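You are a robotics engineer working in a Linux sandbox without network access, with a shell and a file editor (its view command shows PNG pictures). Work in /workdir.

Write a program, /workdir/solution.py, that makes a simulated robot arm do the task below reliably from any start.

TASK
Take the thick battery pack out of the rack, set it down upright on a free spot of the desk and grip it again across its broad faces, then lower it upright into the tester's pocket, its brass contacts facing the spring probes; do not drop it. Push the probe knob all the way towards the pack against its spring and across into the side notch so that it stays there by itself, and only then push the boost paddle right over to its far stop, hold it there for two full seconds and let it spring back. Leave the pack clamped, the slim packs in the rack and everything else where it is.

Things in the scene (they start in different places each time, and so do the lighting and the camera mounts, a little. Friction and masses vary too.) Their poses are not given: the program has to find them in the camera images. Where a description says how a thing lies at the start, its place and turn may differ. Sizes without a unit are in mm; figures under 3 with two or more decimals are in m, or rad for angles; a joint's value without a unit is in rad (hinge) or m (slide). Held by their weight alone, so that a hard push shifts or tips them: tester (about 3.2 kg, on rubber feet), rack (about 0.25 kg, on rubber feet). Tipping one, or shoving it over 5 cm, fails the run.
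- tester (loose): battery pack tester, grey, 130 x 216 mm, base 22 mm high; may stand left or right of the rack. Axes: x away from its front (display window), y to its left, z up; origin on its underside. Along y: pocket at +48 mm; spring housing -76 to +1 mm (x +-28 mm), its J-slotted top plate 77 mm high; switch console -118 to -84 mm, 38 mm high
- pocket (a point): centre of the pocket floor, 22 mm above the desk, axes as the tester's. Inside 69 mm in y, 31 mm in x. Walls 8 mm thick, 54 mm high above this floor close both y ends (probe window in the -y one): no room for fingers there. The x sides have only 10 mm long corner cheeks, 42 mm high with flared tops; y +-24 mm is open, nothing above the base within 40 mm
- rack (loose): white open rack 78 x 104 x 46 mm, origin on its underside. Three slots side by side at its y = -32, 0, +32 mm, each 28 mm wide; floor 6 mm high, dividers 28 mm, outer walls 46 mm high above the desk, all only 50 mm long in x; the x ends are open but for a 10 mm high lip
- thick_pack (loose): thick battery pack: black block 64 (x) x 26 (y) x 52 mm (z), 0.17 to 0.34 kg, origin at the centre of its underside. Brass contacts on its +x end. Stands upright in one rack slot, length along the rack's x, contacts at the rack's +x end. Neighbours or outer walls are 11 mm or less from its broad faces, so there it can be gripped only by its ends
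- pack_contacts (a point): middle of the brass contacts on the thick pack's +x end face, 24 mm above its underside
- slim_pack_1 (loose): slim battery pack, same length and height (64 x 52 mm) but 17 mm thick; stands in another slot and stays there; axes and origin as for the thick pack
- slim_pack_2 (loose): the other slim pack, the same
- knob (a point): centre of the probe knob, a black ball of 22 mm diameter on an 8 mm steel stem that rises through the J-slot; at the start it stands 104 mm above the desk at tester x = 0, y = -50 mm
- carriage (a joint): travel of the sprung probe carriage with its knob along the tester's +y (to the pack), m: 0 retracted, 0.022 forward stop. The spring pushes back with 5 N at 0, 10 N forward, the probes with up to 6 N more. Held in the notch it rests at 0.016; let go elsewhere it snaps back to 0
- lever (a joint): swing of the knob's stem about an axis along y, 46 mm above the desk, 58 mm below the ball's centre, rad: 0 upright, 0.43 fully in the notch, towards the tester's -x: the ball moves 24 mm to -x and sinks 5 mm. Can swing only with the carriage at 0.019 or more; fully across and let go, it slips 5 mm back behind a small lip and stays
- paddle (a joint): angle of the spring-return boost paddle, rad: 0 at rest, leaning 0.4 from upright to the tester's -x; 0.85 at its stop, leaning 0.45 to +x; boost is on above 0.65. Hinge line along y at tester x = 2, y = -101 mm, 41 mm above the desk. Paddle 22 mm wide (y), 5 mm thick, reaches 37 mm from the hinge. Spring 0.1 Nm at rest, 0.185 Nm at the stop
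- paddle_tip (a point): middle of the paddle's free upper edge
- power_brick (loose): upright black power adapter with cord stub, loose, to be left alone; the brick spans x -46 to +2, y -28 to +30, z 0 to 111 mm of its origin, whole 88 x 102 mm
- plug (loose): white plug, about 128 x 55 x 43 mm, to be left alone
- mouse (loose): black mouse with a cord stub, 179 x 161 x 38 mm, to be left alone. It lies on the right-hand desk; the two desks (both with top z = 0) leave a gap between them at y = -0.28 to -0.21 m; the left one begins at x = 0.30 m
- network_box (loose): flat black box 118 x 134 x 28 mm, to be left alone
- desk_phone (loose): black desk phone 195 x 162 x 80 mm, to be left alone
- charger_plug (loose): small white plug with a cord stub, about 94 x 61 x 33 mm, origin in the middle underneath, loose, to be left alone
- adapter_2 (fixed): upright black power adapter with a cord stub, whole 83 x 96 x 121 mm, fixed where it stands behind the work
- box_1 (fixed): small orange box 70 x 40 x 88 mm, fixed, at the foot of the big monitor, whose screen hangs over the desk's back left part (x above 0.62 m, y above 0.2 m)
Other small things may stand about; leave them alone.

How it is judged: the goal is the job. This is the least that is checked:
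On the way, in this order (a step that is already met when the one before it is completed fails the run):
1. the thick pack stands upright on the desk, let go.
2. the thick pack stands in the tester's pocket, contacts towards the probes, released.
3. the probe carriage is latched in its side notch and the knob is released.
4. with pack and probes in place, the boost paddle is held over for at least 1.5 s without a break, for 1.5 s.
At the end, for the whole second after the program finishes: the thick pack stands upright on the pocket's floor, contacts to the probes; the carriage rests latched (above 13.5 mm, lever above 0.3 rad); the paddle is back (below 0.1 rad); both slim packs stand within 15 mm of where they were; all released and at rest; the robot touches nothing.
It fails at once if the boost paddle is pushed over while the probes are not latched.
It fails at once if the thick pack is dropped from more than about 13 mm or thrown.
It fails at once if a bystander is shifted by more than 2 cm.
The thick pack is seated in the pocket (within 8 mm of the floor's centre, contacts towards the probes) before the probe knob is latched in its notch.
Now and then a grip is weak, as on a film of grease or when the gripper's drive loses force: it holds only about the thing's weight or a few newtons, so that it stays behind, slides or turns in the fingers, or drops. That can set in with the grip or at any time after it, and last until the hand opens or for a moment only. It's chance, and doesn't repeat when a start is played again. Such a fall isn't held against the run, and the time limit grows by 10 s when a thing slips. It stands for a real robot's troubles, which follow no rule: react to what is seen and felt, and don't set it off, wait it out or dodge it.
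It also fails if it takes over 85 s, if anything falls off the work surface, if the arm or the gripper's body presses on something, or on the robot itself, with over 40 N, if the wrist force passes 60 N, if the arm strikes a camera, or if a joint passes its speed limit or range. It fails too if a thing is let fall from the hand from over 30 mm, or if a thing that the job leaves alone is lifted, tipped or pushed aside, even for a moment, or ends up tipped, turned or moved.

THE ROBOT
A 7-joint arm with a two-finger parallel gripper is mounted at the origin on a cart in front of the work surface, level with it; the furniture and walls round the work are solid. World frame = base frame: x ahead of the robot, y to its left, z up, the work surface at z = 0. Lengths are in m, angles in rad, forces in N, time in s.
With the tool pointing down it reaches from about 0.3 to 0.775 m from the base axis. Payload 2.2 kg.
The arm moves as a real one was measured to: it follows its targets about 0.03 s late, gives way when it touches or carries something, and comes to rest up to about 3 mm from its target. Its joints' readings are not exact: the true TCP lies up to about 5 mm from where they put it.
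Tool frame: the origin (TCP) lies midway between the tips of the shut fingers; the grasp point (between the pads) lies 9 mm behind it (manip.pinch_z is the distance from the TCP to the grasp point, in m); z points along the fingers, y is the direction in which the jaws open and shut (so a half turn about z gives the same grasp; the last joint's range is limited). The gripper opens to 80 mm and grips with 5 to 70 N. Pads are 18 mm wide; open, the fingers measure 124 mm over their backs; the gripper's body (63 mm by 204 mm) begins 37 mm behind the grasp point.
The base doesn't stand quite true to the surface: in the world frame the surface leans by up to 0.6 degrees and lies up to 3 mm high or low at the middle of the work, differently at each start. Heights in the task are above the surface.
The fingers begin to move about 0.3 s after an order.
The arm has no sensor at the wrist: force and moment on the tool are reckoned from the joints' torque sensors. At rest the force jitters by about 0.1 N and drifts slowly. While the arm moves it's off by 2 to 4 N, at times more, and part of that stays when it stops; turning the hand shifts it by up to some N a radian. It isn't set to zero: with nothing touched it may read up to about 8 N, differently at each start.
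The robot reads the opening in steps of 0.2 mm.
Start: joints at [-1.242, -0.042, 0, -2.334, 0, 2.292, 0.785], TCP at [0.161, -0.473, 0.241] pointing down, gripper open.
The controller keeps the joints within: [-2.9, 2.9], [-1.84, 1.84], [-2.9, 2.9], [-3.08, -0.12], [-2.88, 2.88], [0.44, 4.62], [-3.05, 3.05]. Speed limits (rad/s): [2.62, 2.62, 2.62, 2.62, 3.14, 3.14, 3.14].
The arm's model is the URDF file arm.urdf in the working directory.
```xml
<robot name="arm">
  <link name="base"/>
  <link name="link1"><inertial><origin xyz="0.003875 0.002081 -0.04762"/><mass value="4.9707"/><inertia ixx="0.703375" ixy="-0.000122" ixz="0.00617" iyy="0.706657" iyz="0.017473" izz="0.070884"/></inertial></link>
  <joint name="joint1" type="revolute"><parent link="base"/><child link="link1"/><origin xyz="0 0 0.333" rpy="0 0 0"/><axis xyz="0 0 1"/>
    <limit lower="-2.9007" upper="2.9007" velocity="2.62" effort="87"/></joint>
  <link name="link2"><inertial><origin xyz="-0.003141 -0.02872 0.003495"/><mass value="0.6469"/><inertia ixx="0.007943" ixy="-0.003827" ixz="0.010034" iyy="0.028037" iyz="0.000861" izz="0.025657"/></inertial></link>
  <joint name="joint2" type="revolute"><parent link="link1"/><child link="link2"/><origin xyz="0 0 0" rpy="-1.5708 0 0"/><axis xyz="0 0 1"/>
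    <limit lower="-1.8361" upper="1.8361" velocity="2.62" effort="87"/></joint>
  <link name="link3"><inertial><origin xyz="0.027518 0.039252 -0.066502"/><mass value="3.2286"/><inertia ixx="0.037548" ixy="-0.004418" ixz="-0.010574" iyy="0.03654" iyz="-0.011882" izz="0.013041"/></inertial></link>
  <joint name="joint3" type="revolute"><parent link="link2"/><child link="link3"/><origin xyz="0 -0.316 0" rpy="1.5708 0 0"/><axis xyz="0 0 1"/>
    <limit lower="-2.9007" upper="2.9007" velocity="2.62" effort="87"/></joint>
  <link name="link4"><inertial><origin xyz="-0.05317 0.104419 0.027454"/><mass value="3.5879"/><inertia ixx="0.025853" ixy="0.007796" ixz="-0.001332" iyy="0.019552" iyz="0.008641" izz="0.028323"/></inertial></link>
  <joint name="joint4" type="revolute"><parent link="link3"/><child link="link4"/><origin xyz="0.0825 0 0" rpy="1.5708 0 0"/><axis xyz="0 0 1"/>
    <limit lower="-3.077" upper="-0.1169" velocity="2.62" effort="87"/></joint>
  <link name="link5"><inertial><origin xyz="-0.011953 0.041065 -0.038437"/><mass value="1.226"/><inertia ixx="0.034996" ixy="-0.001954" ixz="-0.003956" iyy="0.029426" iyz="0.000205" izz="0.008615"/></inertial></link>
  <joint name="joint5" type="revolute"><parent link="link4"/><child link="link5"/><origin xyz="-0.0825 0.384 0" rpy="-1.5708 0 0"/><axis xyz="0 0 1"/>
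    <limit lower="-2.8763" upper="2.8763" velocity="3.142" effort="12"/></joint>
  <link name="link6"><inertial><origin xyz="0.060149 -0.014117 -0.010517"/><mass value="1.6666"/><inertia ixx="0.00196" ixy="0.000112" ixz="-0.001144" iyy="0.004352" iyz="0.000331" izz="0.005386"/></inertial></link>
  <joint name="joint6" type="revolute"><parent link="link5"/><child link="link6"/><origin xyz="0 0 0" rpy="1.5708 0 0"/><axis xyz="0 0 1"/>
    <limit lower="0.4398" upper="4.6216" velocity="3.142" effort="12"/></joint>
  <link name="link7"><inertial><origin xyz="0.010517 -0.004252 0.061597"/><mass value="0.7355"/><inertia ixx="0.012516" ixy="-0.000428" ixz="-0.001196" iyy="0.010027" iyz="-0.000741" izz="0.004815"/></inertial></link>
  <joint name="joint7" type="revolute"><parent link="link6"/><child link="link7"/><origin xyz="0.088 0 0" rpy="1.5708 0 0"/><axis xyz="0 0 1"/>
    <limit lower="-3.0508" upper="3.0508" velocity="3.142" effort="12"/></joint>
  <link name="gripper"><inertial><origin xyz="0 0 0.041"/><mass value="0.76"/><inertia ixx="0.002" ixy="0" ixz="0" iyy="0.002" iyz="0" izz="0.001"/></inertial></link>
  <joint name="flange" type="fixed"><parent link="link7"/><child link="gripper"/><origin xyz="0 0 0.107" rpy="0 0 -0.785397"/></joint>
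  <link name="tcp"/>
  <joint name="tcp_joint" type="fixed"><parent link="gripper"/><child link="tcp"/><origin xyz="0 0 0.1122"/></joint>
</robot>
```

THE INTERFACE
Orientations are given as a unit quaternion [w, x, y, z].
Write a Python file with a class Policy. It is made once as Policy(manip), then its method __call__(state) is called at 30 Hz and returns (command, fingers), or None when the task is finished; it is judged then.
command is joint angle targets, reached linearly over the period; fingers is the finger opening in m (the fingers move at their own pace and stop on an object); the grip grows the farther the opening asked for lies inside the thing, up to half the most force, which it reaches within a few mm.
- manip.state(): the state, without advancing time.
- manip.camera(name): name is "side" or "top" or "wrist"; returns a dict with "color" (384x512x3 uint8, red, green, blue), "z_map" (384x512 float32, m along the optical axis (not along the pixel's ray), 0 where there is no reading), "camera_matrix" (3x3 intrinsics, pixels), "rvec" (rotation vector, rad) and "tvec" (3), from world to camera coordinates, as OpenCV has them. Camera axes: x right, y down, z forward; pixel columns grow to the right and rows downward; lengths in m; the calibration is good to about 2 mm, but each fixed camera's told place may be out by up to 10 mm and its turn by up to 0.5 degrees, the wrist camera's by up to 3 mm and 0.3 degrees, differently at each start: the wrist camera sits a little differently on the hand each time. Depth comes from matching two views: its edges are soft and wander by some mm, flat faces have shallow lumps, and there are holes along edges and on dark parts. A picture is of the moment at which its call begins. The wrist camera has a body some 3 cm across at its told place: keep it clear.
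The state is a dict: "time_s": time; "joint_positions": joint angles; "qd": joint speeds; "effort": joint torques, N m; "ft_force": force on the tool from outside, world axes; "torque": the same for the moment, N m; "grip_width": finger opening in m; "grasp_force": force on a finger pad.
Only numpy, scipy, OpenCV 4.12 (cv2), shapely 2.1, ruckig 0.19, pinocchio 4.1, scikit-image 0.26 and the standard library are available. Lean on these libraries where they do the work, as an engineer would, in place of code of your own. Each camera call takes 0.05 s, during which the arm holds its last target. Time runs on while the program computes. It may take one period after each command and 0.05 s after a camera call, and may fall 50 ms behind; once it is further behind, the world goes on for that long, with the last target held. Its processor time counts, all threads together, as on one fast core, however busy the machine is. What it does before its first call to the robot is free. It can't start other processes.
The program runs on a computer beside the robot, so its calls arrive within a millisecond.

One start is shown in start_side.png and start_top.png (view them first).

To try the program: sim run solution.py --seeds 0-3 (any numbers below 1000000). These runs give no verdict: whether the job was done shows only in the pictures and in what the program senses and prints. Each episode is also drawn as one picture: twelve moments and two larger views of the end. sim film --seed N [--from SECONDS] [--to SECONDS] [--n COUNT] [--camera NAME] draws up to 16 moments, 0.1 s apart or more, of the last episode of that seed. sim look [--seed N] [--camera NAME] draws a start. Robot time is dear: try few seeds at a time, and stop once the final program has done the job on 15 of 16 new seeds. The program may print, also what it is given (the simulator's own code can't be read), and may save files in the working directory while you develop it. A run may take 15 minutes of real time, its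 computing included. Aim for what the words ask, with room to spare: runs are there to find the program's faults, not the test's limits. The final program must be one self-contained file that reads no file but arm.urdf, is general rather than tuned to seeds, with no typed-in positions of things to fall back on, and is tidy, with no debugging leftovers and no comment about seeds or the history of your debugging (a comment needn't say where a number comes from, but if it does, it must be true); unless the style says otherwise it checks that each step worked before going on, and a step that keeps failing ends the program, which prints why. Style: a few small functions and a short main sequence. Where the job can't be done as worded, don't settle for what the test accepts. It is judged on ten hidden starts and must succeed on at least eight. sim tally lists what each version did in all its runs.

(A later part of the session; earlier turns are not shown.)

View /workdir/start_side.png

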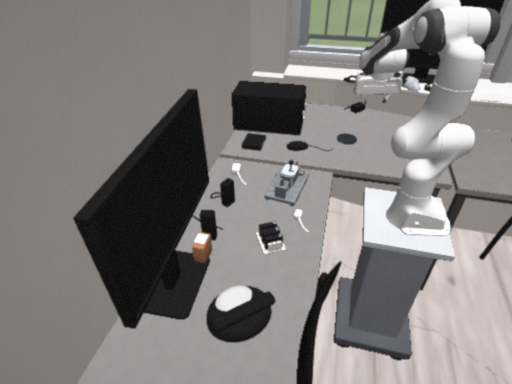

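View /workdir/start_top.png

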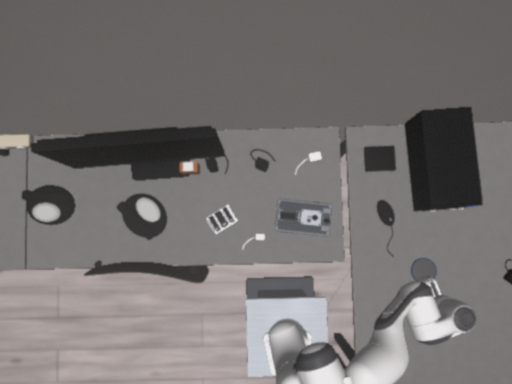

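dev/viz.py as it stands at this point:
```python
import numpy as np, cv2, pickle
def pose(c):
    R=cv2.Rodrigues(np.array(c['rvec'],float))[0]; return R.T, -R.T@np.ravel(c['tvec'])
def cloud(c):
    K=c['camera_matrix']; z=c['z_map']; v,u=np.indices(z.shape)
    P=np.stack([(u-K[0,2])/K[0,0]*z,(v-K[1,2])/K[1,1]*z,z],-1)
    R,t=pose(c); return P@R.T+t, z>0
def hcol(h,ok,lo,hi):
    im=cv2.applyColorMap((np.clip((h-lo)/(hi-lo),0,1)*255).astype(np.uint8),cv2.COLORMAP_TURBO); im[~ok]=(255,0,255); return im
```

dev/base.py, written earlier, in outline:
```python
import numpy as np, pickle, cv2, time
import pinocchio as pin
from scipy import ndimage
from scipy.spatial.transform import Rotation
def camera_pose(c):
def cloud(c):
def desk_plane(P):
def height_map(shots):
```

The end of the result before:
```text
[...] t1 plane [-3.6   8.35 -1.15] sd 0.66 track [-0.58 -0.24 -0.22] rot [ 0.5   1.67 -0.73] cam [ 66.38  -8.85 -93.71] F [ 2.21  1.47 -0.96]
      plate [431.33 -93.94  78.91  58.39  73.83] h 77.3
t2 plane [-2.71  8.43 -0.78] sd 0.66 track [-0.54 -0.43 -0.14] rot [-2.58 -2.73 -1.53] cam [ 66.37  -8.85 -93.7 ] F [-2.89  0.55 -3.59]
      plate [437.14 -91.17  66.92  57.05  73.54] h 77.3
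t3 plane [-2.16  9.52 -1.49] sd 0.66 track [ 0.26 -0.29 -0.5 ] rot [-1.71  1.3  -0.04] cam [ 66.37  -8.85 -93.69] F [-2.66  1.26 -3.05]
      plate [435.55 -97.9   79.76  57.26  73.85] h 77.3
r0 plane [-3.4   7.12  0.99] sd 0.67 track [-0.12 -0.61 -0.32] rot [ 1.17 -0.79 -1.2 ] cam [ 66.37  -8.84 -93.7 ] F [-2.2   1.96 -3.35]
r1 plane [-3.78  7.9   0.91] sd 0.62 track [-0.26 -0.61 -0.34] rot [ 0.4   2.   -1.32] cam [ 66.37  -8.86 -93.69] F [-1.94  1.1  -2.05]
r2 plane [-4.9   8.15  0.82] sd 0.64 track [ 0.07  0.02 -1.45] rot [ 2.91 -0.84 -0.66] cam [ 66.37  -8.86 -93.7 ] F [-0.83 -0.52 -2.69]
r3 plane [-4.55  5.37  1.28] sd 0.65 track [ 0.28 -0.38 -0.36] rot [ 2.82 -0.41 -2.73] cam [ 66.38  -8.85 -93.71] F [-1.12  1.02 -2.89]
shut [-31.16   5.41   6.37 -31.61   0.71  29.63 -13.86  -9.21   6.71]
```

```bash
cd /workdir; cat > dev/an2.py <<'E'
import sys; sys.path.insert(0,'dev')
from viz import *
from base import desk_plane
def rot(a): return np.array([[np.cos(a),-np.sin(a),0],[np.sin(a),np.cos(a),0],[0,0,1]])
s,l=pickle.load(open('dev/data/v_1039.pkl','rb'))
S=5000
ims=[]
def canvas(Q,C,ax,lim):
    (a0,a1),(b0,b1)=lim
    im=np.full((int((b1-b0)*S),int((a1-a0)*S),3),255,np.uint8)
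    for q,c in zip(Q,C): cv2.circle(im,(int((q[ax[0]]-a0)*S),int((b1-q[ax[1]])*S)),1,tuple(map(int,c)),-1)
    for a in np.arange(np.ceil(a0*100),a1*100): cv2.line(im,(int((a/100-a0)*S),0),(int((a/100-a0)*S),9999),(0,0,0),1); cv2.putText(im,str(int(a*10)),(int((a/100-a0)*S),12),0,.4,(0,0,255))
    for b in np.arange(np.ceil(b0*100),b1*100): cv2.line(im,(0,int((b1-b/100)*S)),(9999,int((b1-b/100)*S)),(0,0,0),1); cv2.putText(im,str(int(b*10)),(0,int((b1-b/100)*S)),0,.4,(0,0,255))
    return im
QQ=[]
for n,cen in (('t0',(458.01,269.38)),('t1',(458.22,269.15)),('t3',(460.21,268.41))):
    P,ok=cloud(s[n]); Q=P[ok]; w=desk_plane(Q); Q[:,2]-=Q[:,:2]@w[:2]+w[2]; Q=(Q-[cen[0]/1e3,cen[1]/1e3,0])@rot(np.radians(3.5))+[0,-.0375,0]; QQ.append(Q[Q[:,2]<.12])
Q=np.vstack(QQ); Q=Q[np.argsort(Q[:,2])]
C=hcol(Q[None,:,2],np.ones((1,len(Q)),bool),0,.11)[0]
a=canvas(Q,C,(1,0),((-.14,.12),(-.075,.075)))
k=np.abs(Q[:,0])<.03; b=canvas(Q[k],hcol(Q[None,k,0],np.ones((1,k.sum()),bool),-.03,.03)[0],(1,2),((-.14,.12),(0,.12)))
cv2.imwrite('/tmp/a.png',np.vstack([a,b]))
ims=[]
for f in ('1039','1168','1170','1235'):
    s,l=pickle.load(open(f'dev/data/v_{f}.pkl','rb')); r=[]
    for n in ('t0','shut'):
        c=s[n]; P,ok=cloud(c); Q=(P[ok]-c['T'][:3,3])@c['T'][:3,:3]; k=Q[:,2]<.01; Q=Q[k]; C=c['color'][ok][k]
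        r.append(canvas(Q,C,(0,2),((-.02,.025),(-.045,.01))));r.append(canvas(Q,C,(1,2),((-.07,.07),(-.045,.01))))
    ims.append(np.hstack(r))
cv2.imwrite('/tmp/b.png',np.vstack(ims))
E
python dev/an2.py
```

View /tmp/a.png

View /tmp/b.png

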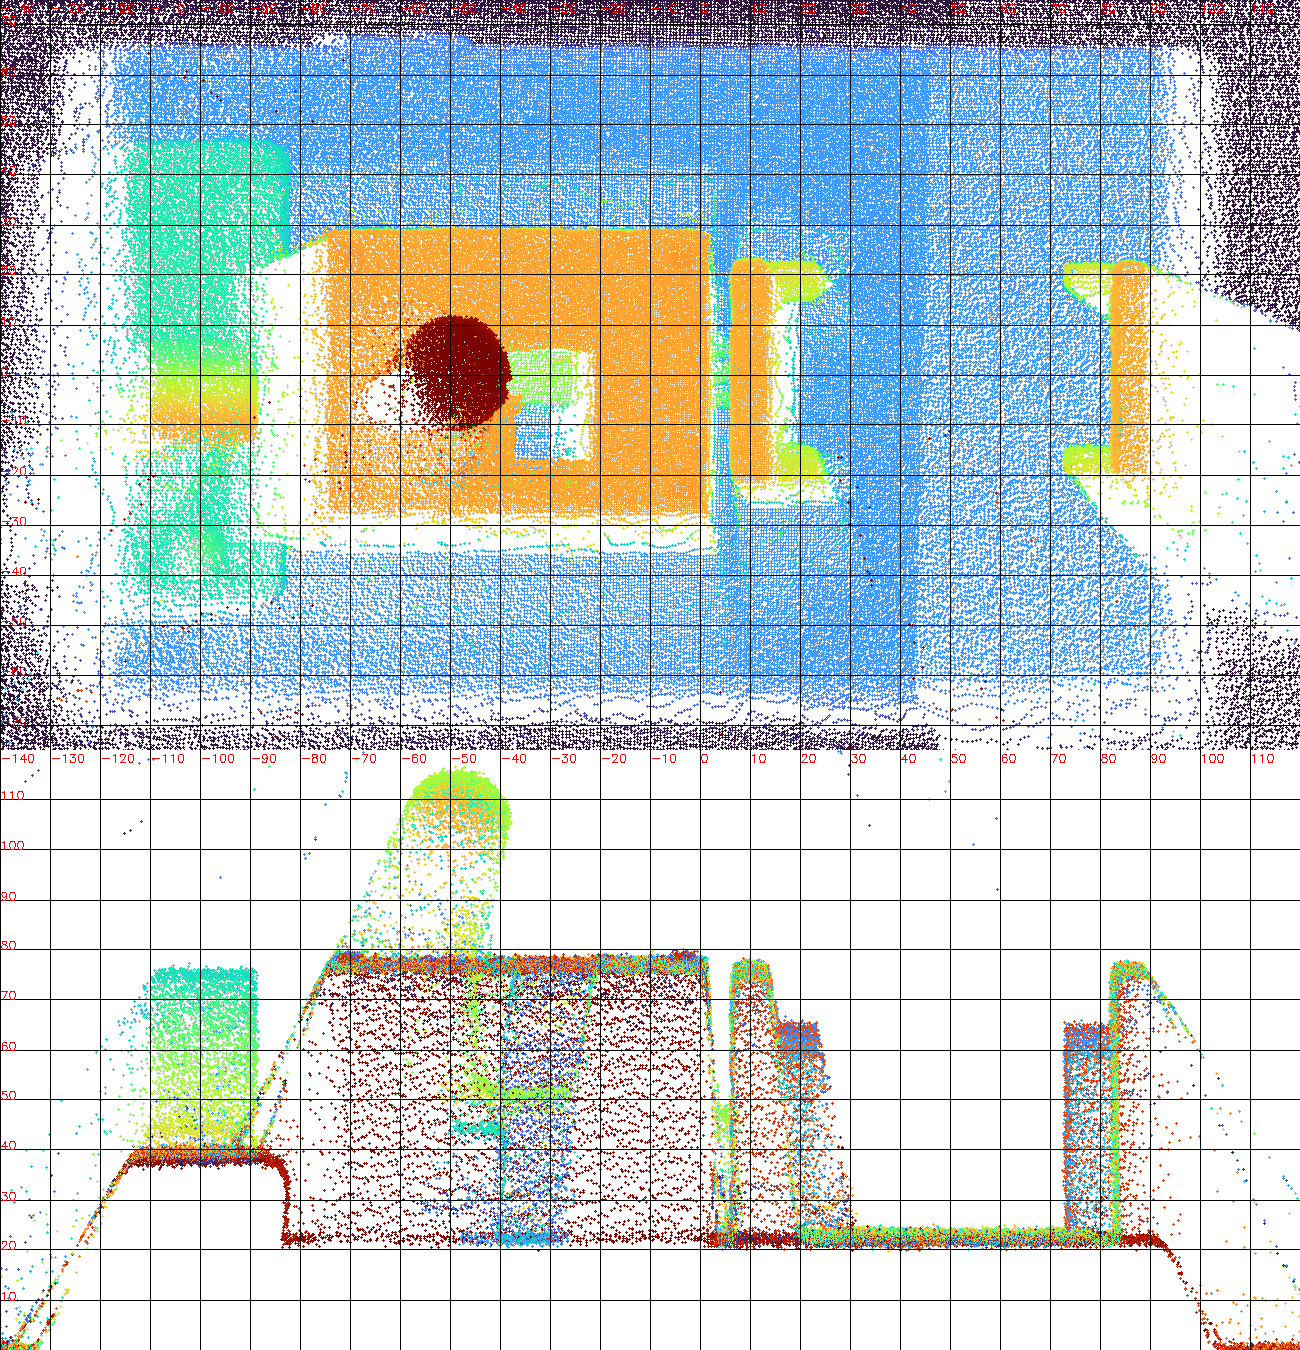

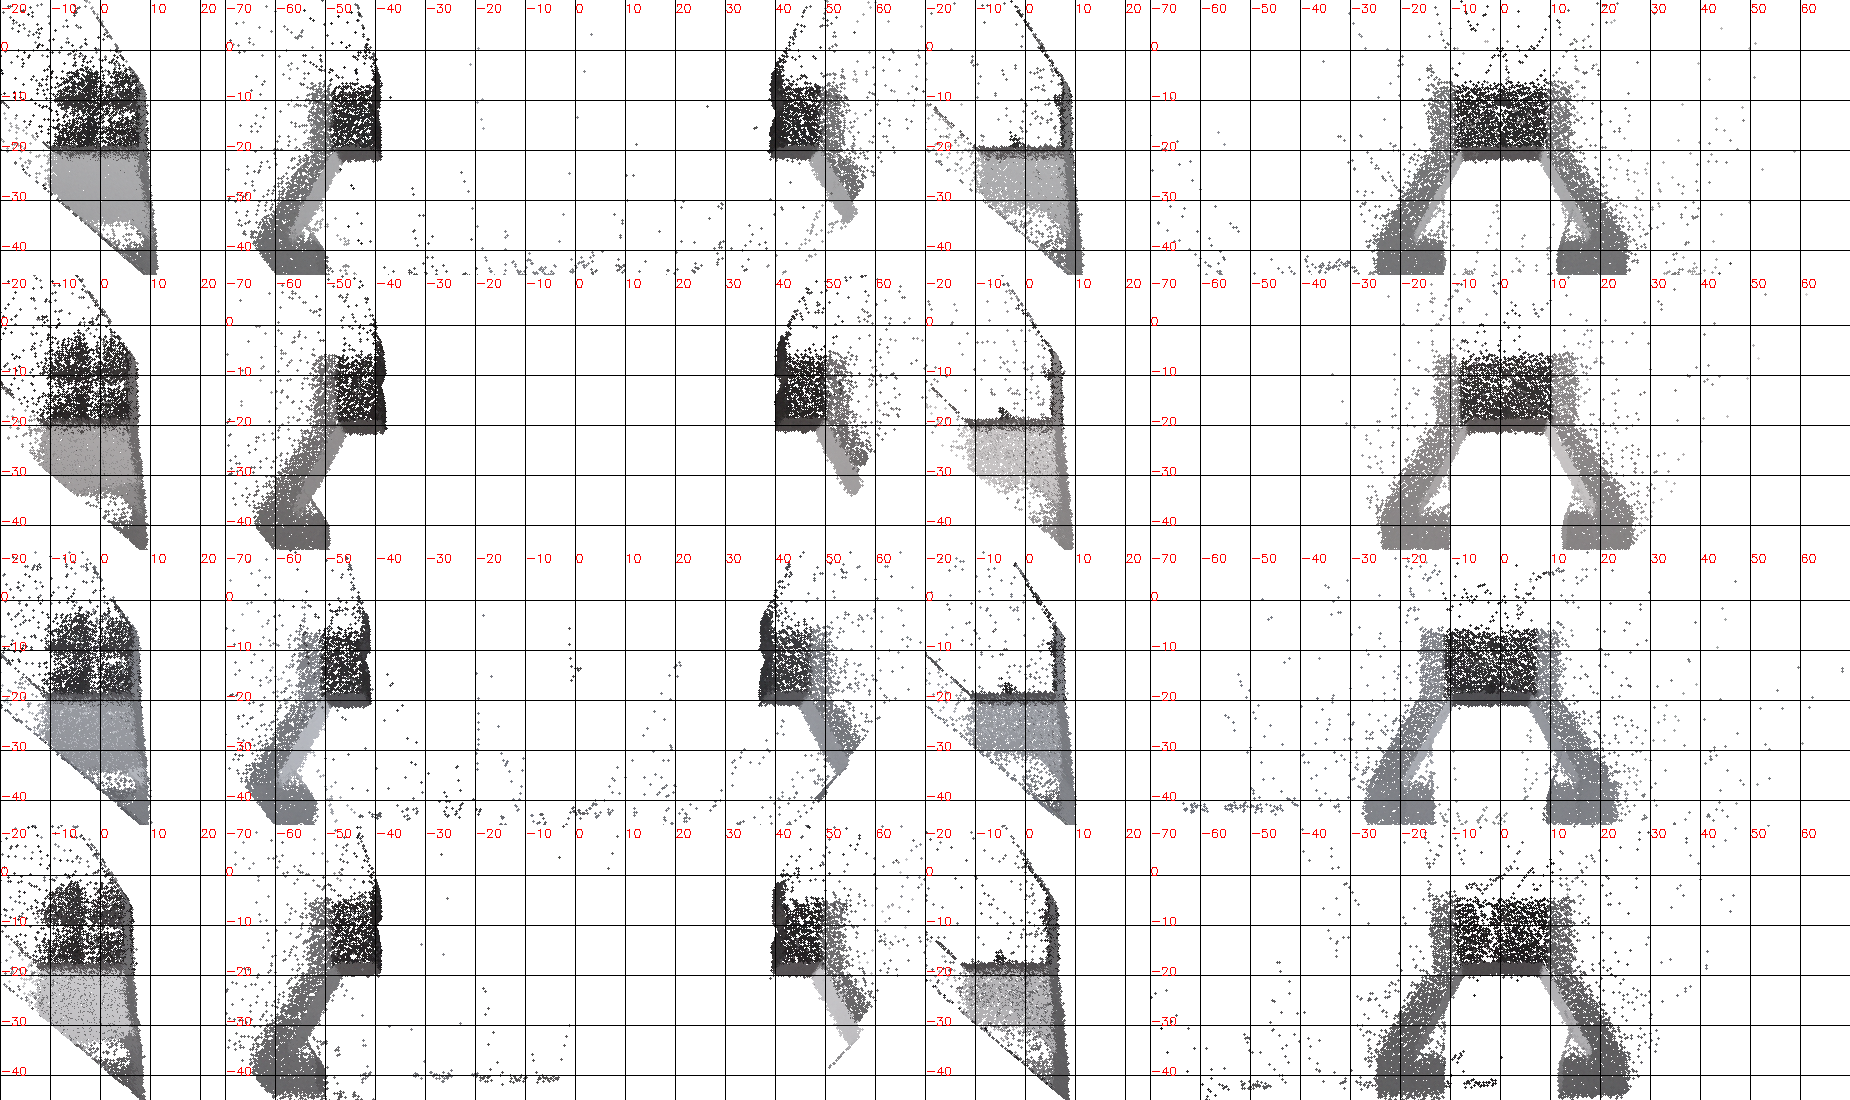

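```bash
cd /workdir; python -c "
import sys; sys.path.insert(0,'dev')
from viz import *
rows=[]
for f in ('1039','1170','1235'):
  s,l=pickle.load(open(f'dev/data/v_{f}.pkl','rb'))
  rows.append(np.hstack([s[n]['color'][...,::-1] for n in ['t1','t3','r1','r2']]))
cv2.imwrite(f'/tmp/a.png',np.vstack(rows))
s,l=pickle.load(open(f'dev/data/v_1168.pkl','rb'))
np.set_printoptions(precision=2,suppress=True,linewidth=160)
for e in l[40:200:3]: print(round(e['time_s'],2),e['p']*1e3,(e['T'][:3,3]-e['p'])*1e3,e['ft_force'],e['torque'])
for e in l[-46:-10:2]: print(round(e['time_s'],2),e['fingers'],e['grip_width'],e['grasp_force'])
"
```

View /tmp/a.png

```text
1.98 [ 343.4  -250.38  220.72] [-14.52 -17.26   1.21] [-0.89  2.45 -4.39] [0.38 0.36 0.15]
2.08 [ 368.61 -219.64  217.98] [-15.4  -16.32   2.17] [-3.34  1.51 -3.79] [0.2  0.77 0.15]
2.18 [ 393.39 -189.43  215.28] [-16.06 -15.21   1.93] [-3.11  2.31 -3.36] [0.28 0.66 0.16]
2.28 [ 417.21 -160.39  212.69] [-15.37 -14.63   1.3 ] [-4.35  3.11 -3.32] [0.45 0.9  0.25]
2.38 [ 439.61 -133.08  210.26] [-14.23 -13.73   0.99] [-4.39  1.73 -4.91] [0.15 0.98 0.2 ]
2.48 [ 460.14 -108.05  208.03] [-13.15 -12.25   0.93] [-3.74  0.7  -4.68] [-0.05  0.83  0.14]
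2.58 [478.44 -85.73 206.04] [-11.76 -10.62   0.77] [-2.85  1.66 -3.1 ] [0.15 0.66 0.16]
2.68 [494.22 -66.5  204.32] [-9.86 -9.    0.3 ] [-4.55  0.81 -4.03] [-0.02  0.96  0.2 ]
2.78 [507.27 -50.58 202.9 ] [-8.15 -7.22 -0.27] [-4.81  1.44 -4.45] [0.08 1.05 0.23]
2.88 [517.53 -38.08 201.79] [-6.38 -5.39 -0.37] [-4.51  0.61 -3.52] [-0.04  0.94  0.19]
2.98 [525.04 -28.93 200.97] [-4.65 -3.67 -0.36] [-4.39  1.65 -3.38] [0.12 0.93 0.22]
3.08 [529.99 -22.89 200.44] [-3.12 -2.18 -0.56] [-2.99  1.25 -4.41] [0.04 0.71 0.16]
3.18 [532.74 -19.54 200.14] [-1.81 -1.01 -0.69] [-3.9  -0.04 -4.32] [-0.18  0.85  0.15]
3.28 [533.83 -18.2  200.02] [-0.91 -0.27 -0.7 ] [-4.43  0.18 -3.29] [-0.1   0.88  0.18]
3.38 [534. -18. 200.] [-0.58 -0.06 -0.62] [-4.71 -0.08 -3.46] [-0.15  0.94  0.18]
3.48 [534. -18. 200.] [-0.6  -0.31 -0.61] [-5.09 -0.06 -3.17] [-0.12  1.    0.19]
3.58 [534. -18. 200.] [-0.6  -0.34 -0.61] [-5.13 -0.03 -3.22] [-0.1   1.02  0.2 ]
3.68 [534. -18. 200.] [-0.6  -0.33 -0.62] [-5.13  0.19 -3.33] [-0.11  1.03  0.21]
3.78 [534. -18. 200.] [-0.6  -0.34 -0.62] [-5.23 -0.13 -3.44] [-0.1   1.02  0.2 ]
3.88 [534. -18. 200.] [-0.59 -0.33 -0.61] [-5.15 -0.01 -3.37] [-0.12  1.02  0.2 ]
4.03 [534.   -18.   196.83] [-0.62 -0.33  2.49] [-5.3   0.19 -2.99] [-0.1   1.01  0.2 ]
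4.13 [534.   -18.   182.11] [-1.22 -0.31 13.49] [-4.58 -0.45 -0.84] [-0.17  0.93  0.17]
4.23 [534.   -18.   159.96] [-1.63 -0.23 18.54] [-4.3  -0.25 -0.96] [-0.14  0.87  0.17]
4.33 [534.   -18.   141.73] [-1.91 -0.19  8.7 ] [-6.62  0.55 -5.8 ] [-0.09  1.28  0.26]
4.43 [534.   -18.   135.14] [-0.91 -0.21 -4.56] [-5.51  1.08 -7.31] [0.03 1.1  0.25]
4.53 [534. -18. 135.] [ 0.22 -0.3  -5.56] [-5.5  -0.02 -4.47] [-0.14  1.07  0.2 ]
4.63 [534. -18. 135.] [ 0.57 -0.32  0.17] [-6.23  0.41 -2.55] [-0.08  1.21  0.26]
4.73 [534. -18. 135.] [-0.12 -0.27  0.73] [-6.23  0.24 -3.52] [-0.08  1.22  0.25]
4.83 [534. -18. 135.] [-0.65 -0.25 -0.42] [-6.3   0.16 -4.05] [-0.11  1.2   0.24]
4.93 [534. -18. 135.] [-0.6  -0.26 -0.45] [-6.15  0.36 -3.99] [-0.09  1.21  0.24]
5.08 [534.01 -17.98 135.  ] [-0.59 -0.29 -0.45] [-6.17  0.21 -3.8 ] [-0.1   1.21  0.25]
5.18 [534.09 -17.76 135.  ] [-0.67 -0.43 -0.46] [-6.47  0.05 -3.9 ] [-0.14  1.28  0.24]
5.28 [534.33 -17.09 135.  ] [-0.88 -0.53 -0.43] [-6.2  -0.23 -3.85] [-0.18  1.21  0.22]
5.38 [534.79 -15.83 135.  ] [-1.28 -0.74 -0.42] [-6.19  0.55 -3.39] [-0.03  1.21  0.26]
5.48 [535.49 -13.92 135.  ] [-1.6  -1.08 -0.17] [-6.31 -0.72 -3.93] [-0.28  1.21  0.22]
5.58 [536.43 -11.34 135.  ] [-1.75 -1.38  0.03] [-6.95 -1.36 -3.91] [-0.39  1.32  0.25]
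5.68 [537.58  -8.15 135.  ] [-1.79 -1.62 -0.14] [-7.29 -2.77 -3.94] [-0.65  1.38  0.26]
5.78 [538.93  -4.47 135.  ] [-1.78 -1.82 -0.35] [-7.42 -2.19 -3.58] [-0.5   1.36  0.31]
5.88 [540.4   -0.42 135.  ] [-1.77 -1.98 -0.36] [-6.99 -3.32 -3.56] [-0.72  1.27  0.31]
5.98 [541.95   3.84 135.  ] [-1.87 -2.01 -0.32] [-8.28 -3.98 -2.95] [-0.81  1.44  0.38]
6.08 [543.51   8.12 135.  ] [-1.81 -1.98 -0.28] [-8.42 -4.   -5.12] [-0.93  1.46  0.43]
6.18 [545.01  12.26 135.  ] [-1.74 -1.91 -0.31] [-7.49 -6.34 -3.9 ] [-1.27  1.28  0.44]
6.28 [546.4   16.08 135.  ] [-1.62 -1.76 -0.32] [-7.75 -7.58 -4.63] [-1.5   1.25  0.49]
6.38 [547.63  19.44 135.  ] [-1.47 -1.56 -0.3 ] [-6.84 -8.51 -3.01] [-1.6   1.16  0.49]
6.48 [548.64  22.23 135.  ] [-1.29 -1.33 -0.29] [-7.36 -9.23 -2.65] [-1.7   1.22  0.55]
6.58 [549.42  24.37 135.  ] [-1.1  -1.1  -0.29] [-7.26 -9.38 -3.18] [-1.73  1.22  0.56]
6.68 [549.96  25.85 135.  ] [-0.9  -0.9  -0.28] [-6.91 -9.35 -3.41] [-1.71  1.16  0.56]
6.78 [550.27  26.7  135.  ] [-0.74 -0.71 -0.29] [-7.46 -9.76 -3.61] [-1.82  1.2   0.59]
6.88 [550.4   27.05 135.  ] [-0.62 -0.59 -0.28] [-7.25 -9.34 -4.11] [-1.74  1.14  0.57]
6.98 [550.42  27.11 135.  ] [-0.55 -0.59 -0.26] [-7.5  -9.55 -3.67] [-1.76  1.21  0.57]
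7.08 [550.42  27.11 135.  ] [-0.57 -0.58 -0.28] [-7.31 -9.61 -3.89] [-1.76  1.21  0.57]
7.18 [550.42  27.11 135.  ] [-0.57 -0.58 -0.27] [-7.62 -9.49 -3.74] [-1.76  1.2   0.57]
7.28 [550.42  27.11 135.  ] [-0.57 -0.58 -0.28] [-7.37 -9.48 -3.66] [-1.77  1.21  0.57]
7.38 [550.42  27.11 135.  ] [-0.58 -0.58 -0.28] [-7.34 -9.77 -3.73] [-1.77  1.2   0.58]
15.83 0.08 0.07995000000000001 0.0
15.95 0 0.07995000000000001 0.0
16.02 0 0.07995000000000001 0.0
16.08 0 0.07995000000000001 0.0
16.15 0 0.07995000000000001 0.0
16.22 0 0.07995000000000001 0.0
16.28 0 0.076506 0.0
16.35 0 0.07084800000000001 0.0
16.42 0 0.064206 0.0
16.48 0 0.057564000000000004 0.0
16.55 0 0.050922 0.0
16.62 0 0.04428 0.0
16.68 0 0.037638000000000005 0.0
16.75 0 0.030996000000000003 0.0
16.82 0 0.024354 0.0
16.88 0 0.017712000000000002 0.0
16.95 0 0.01107 0.0
17.02 0 0.0044280000000000005 0.0
```

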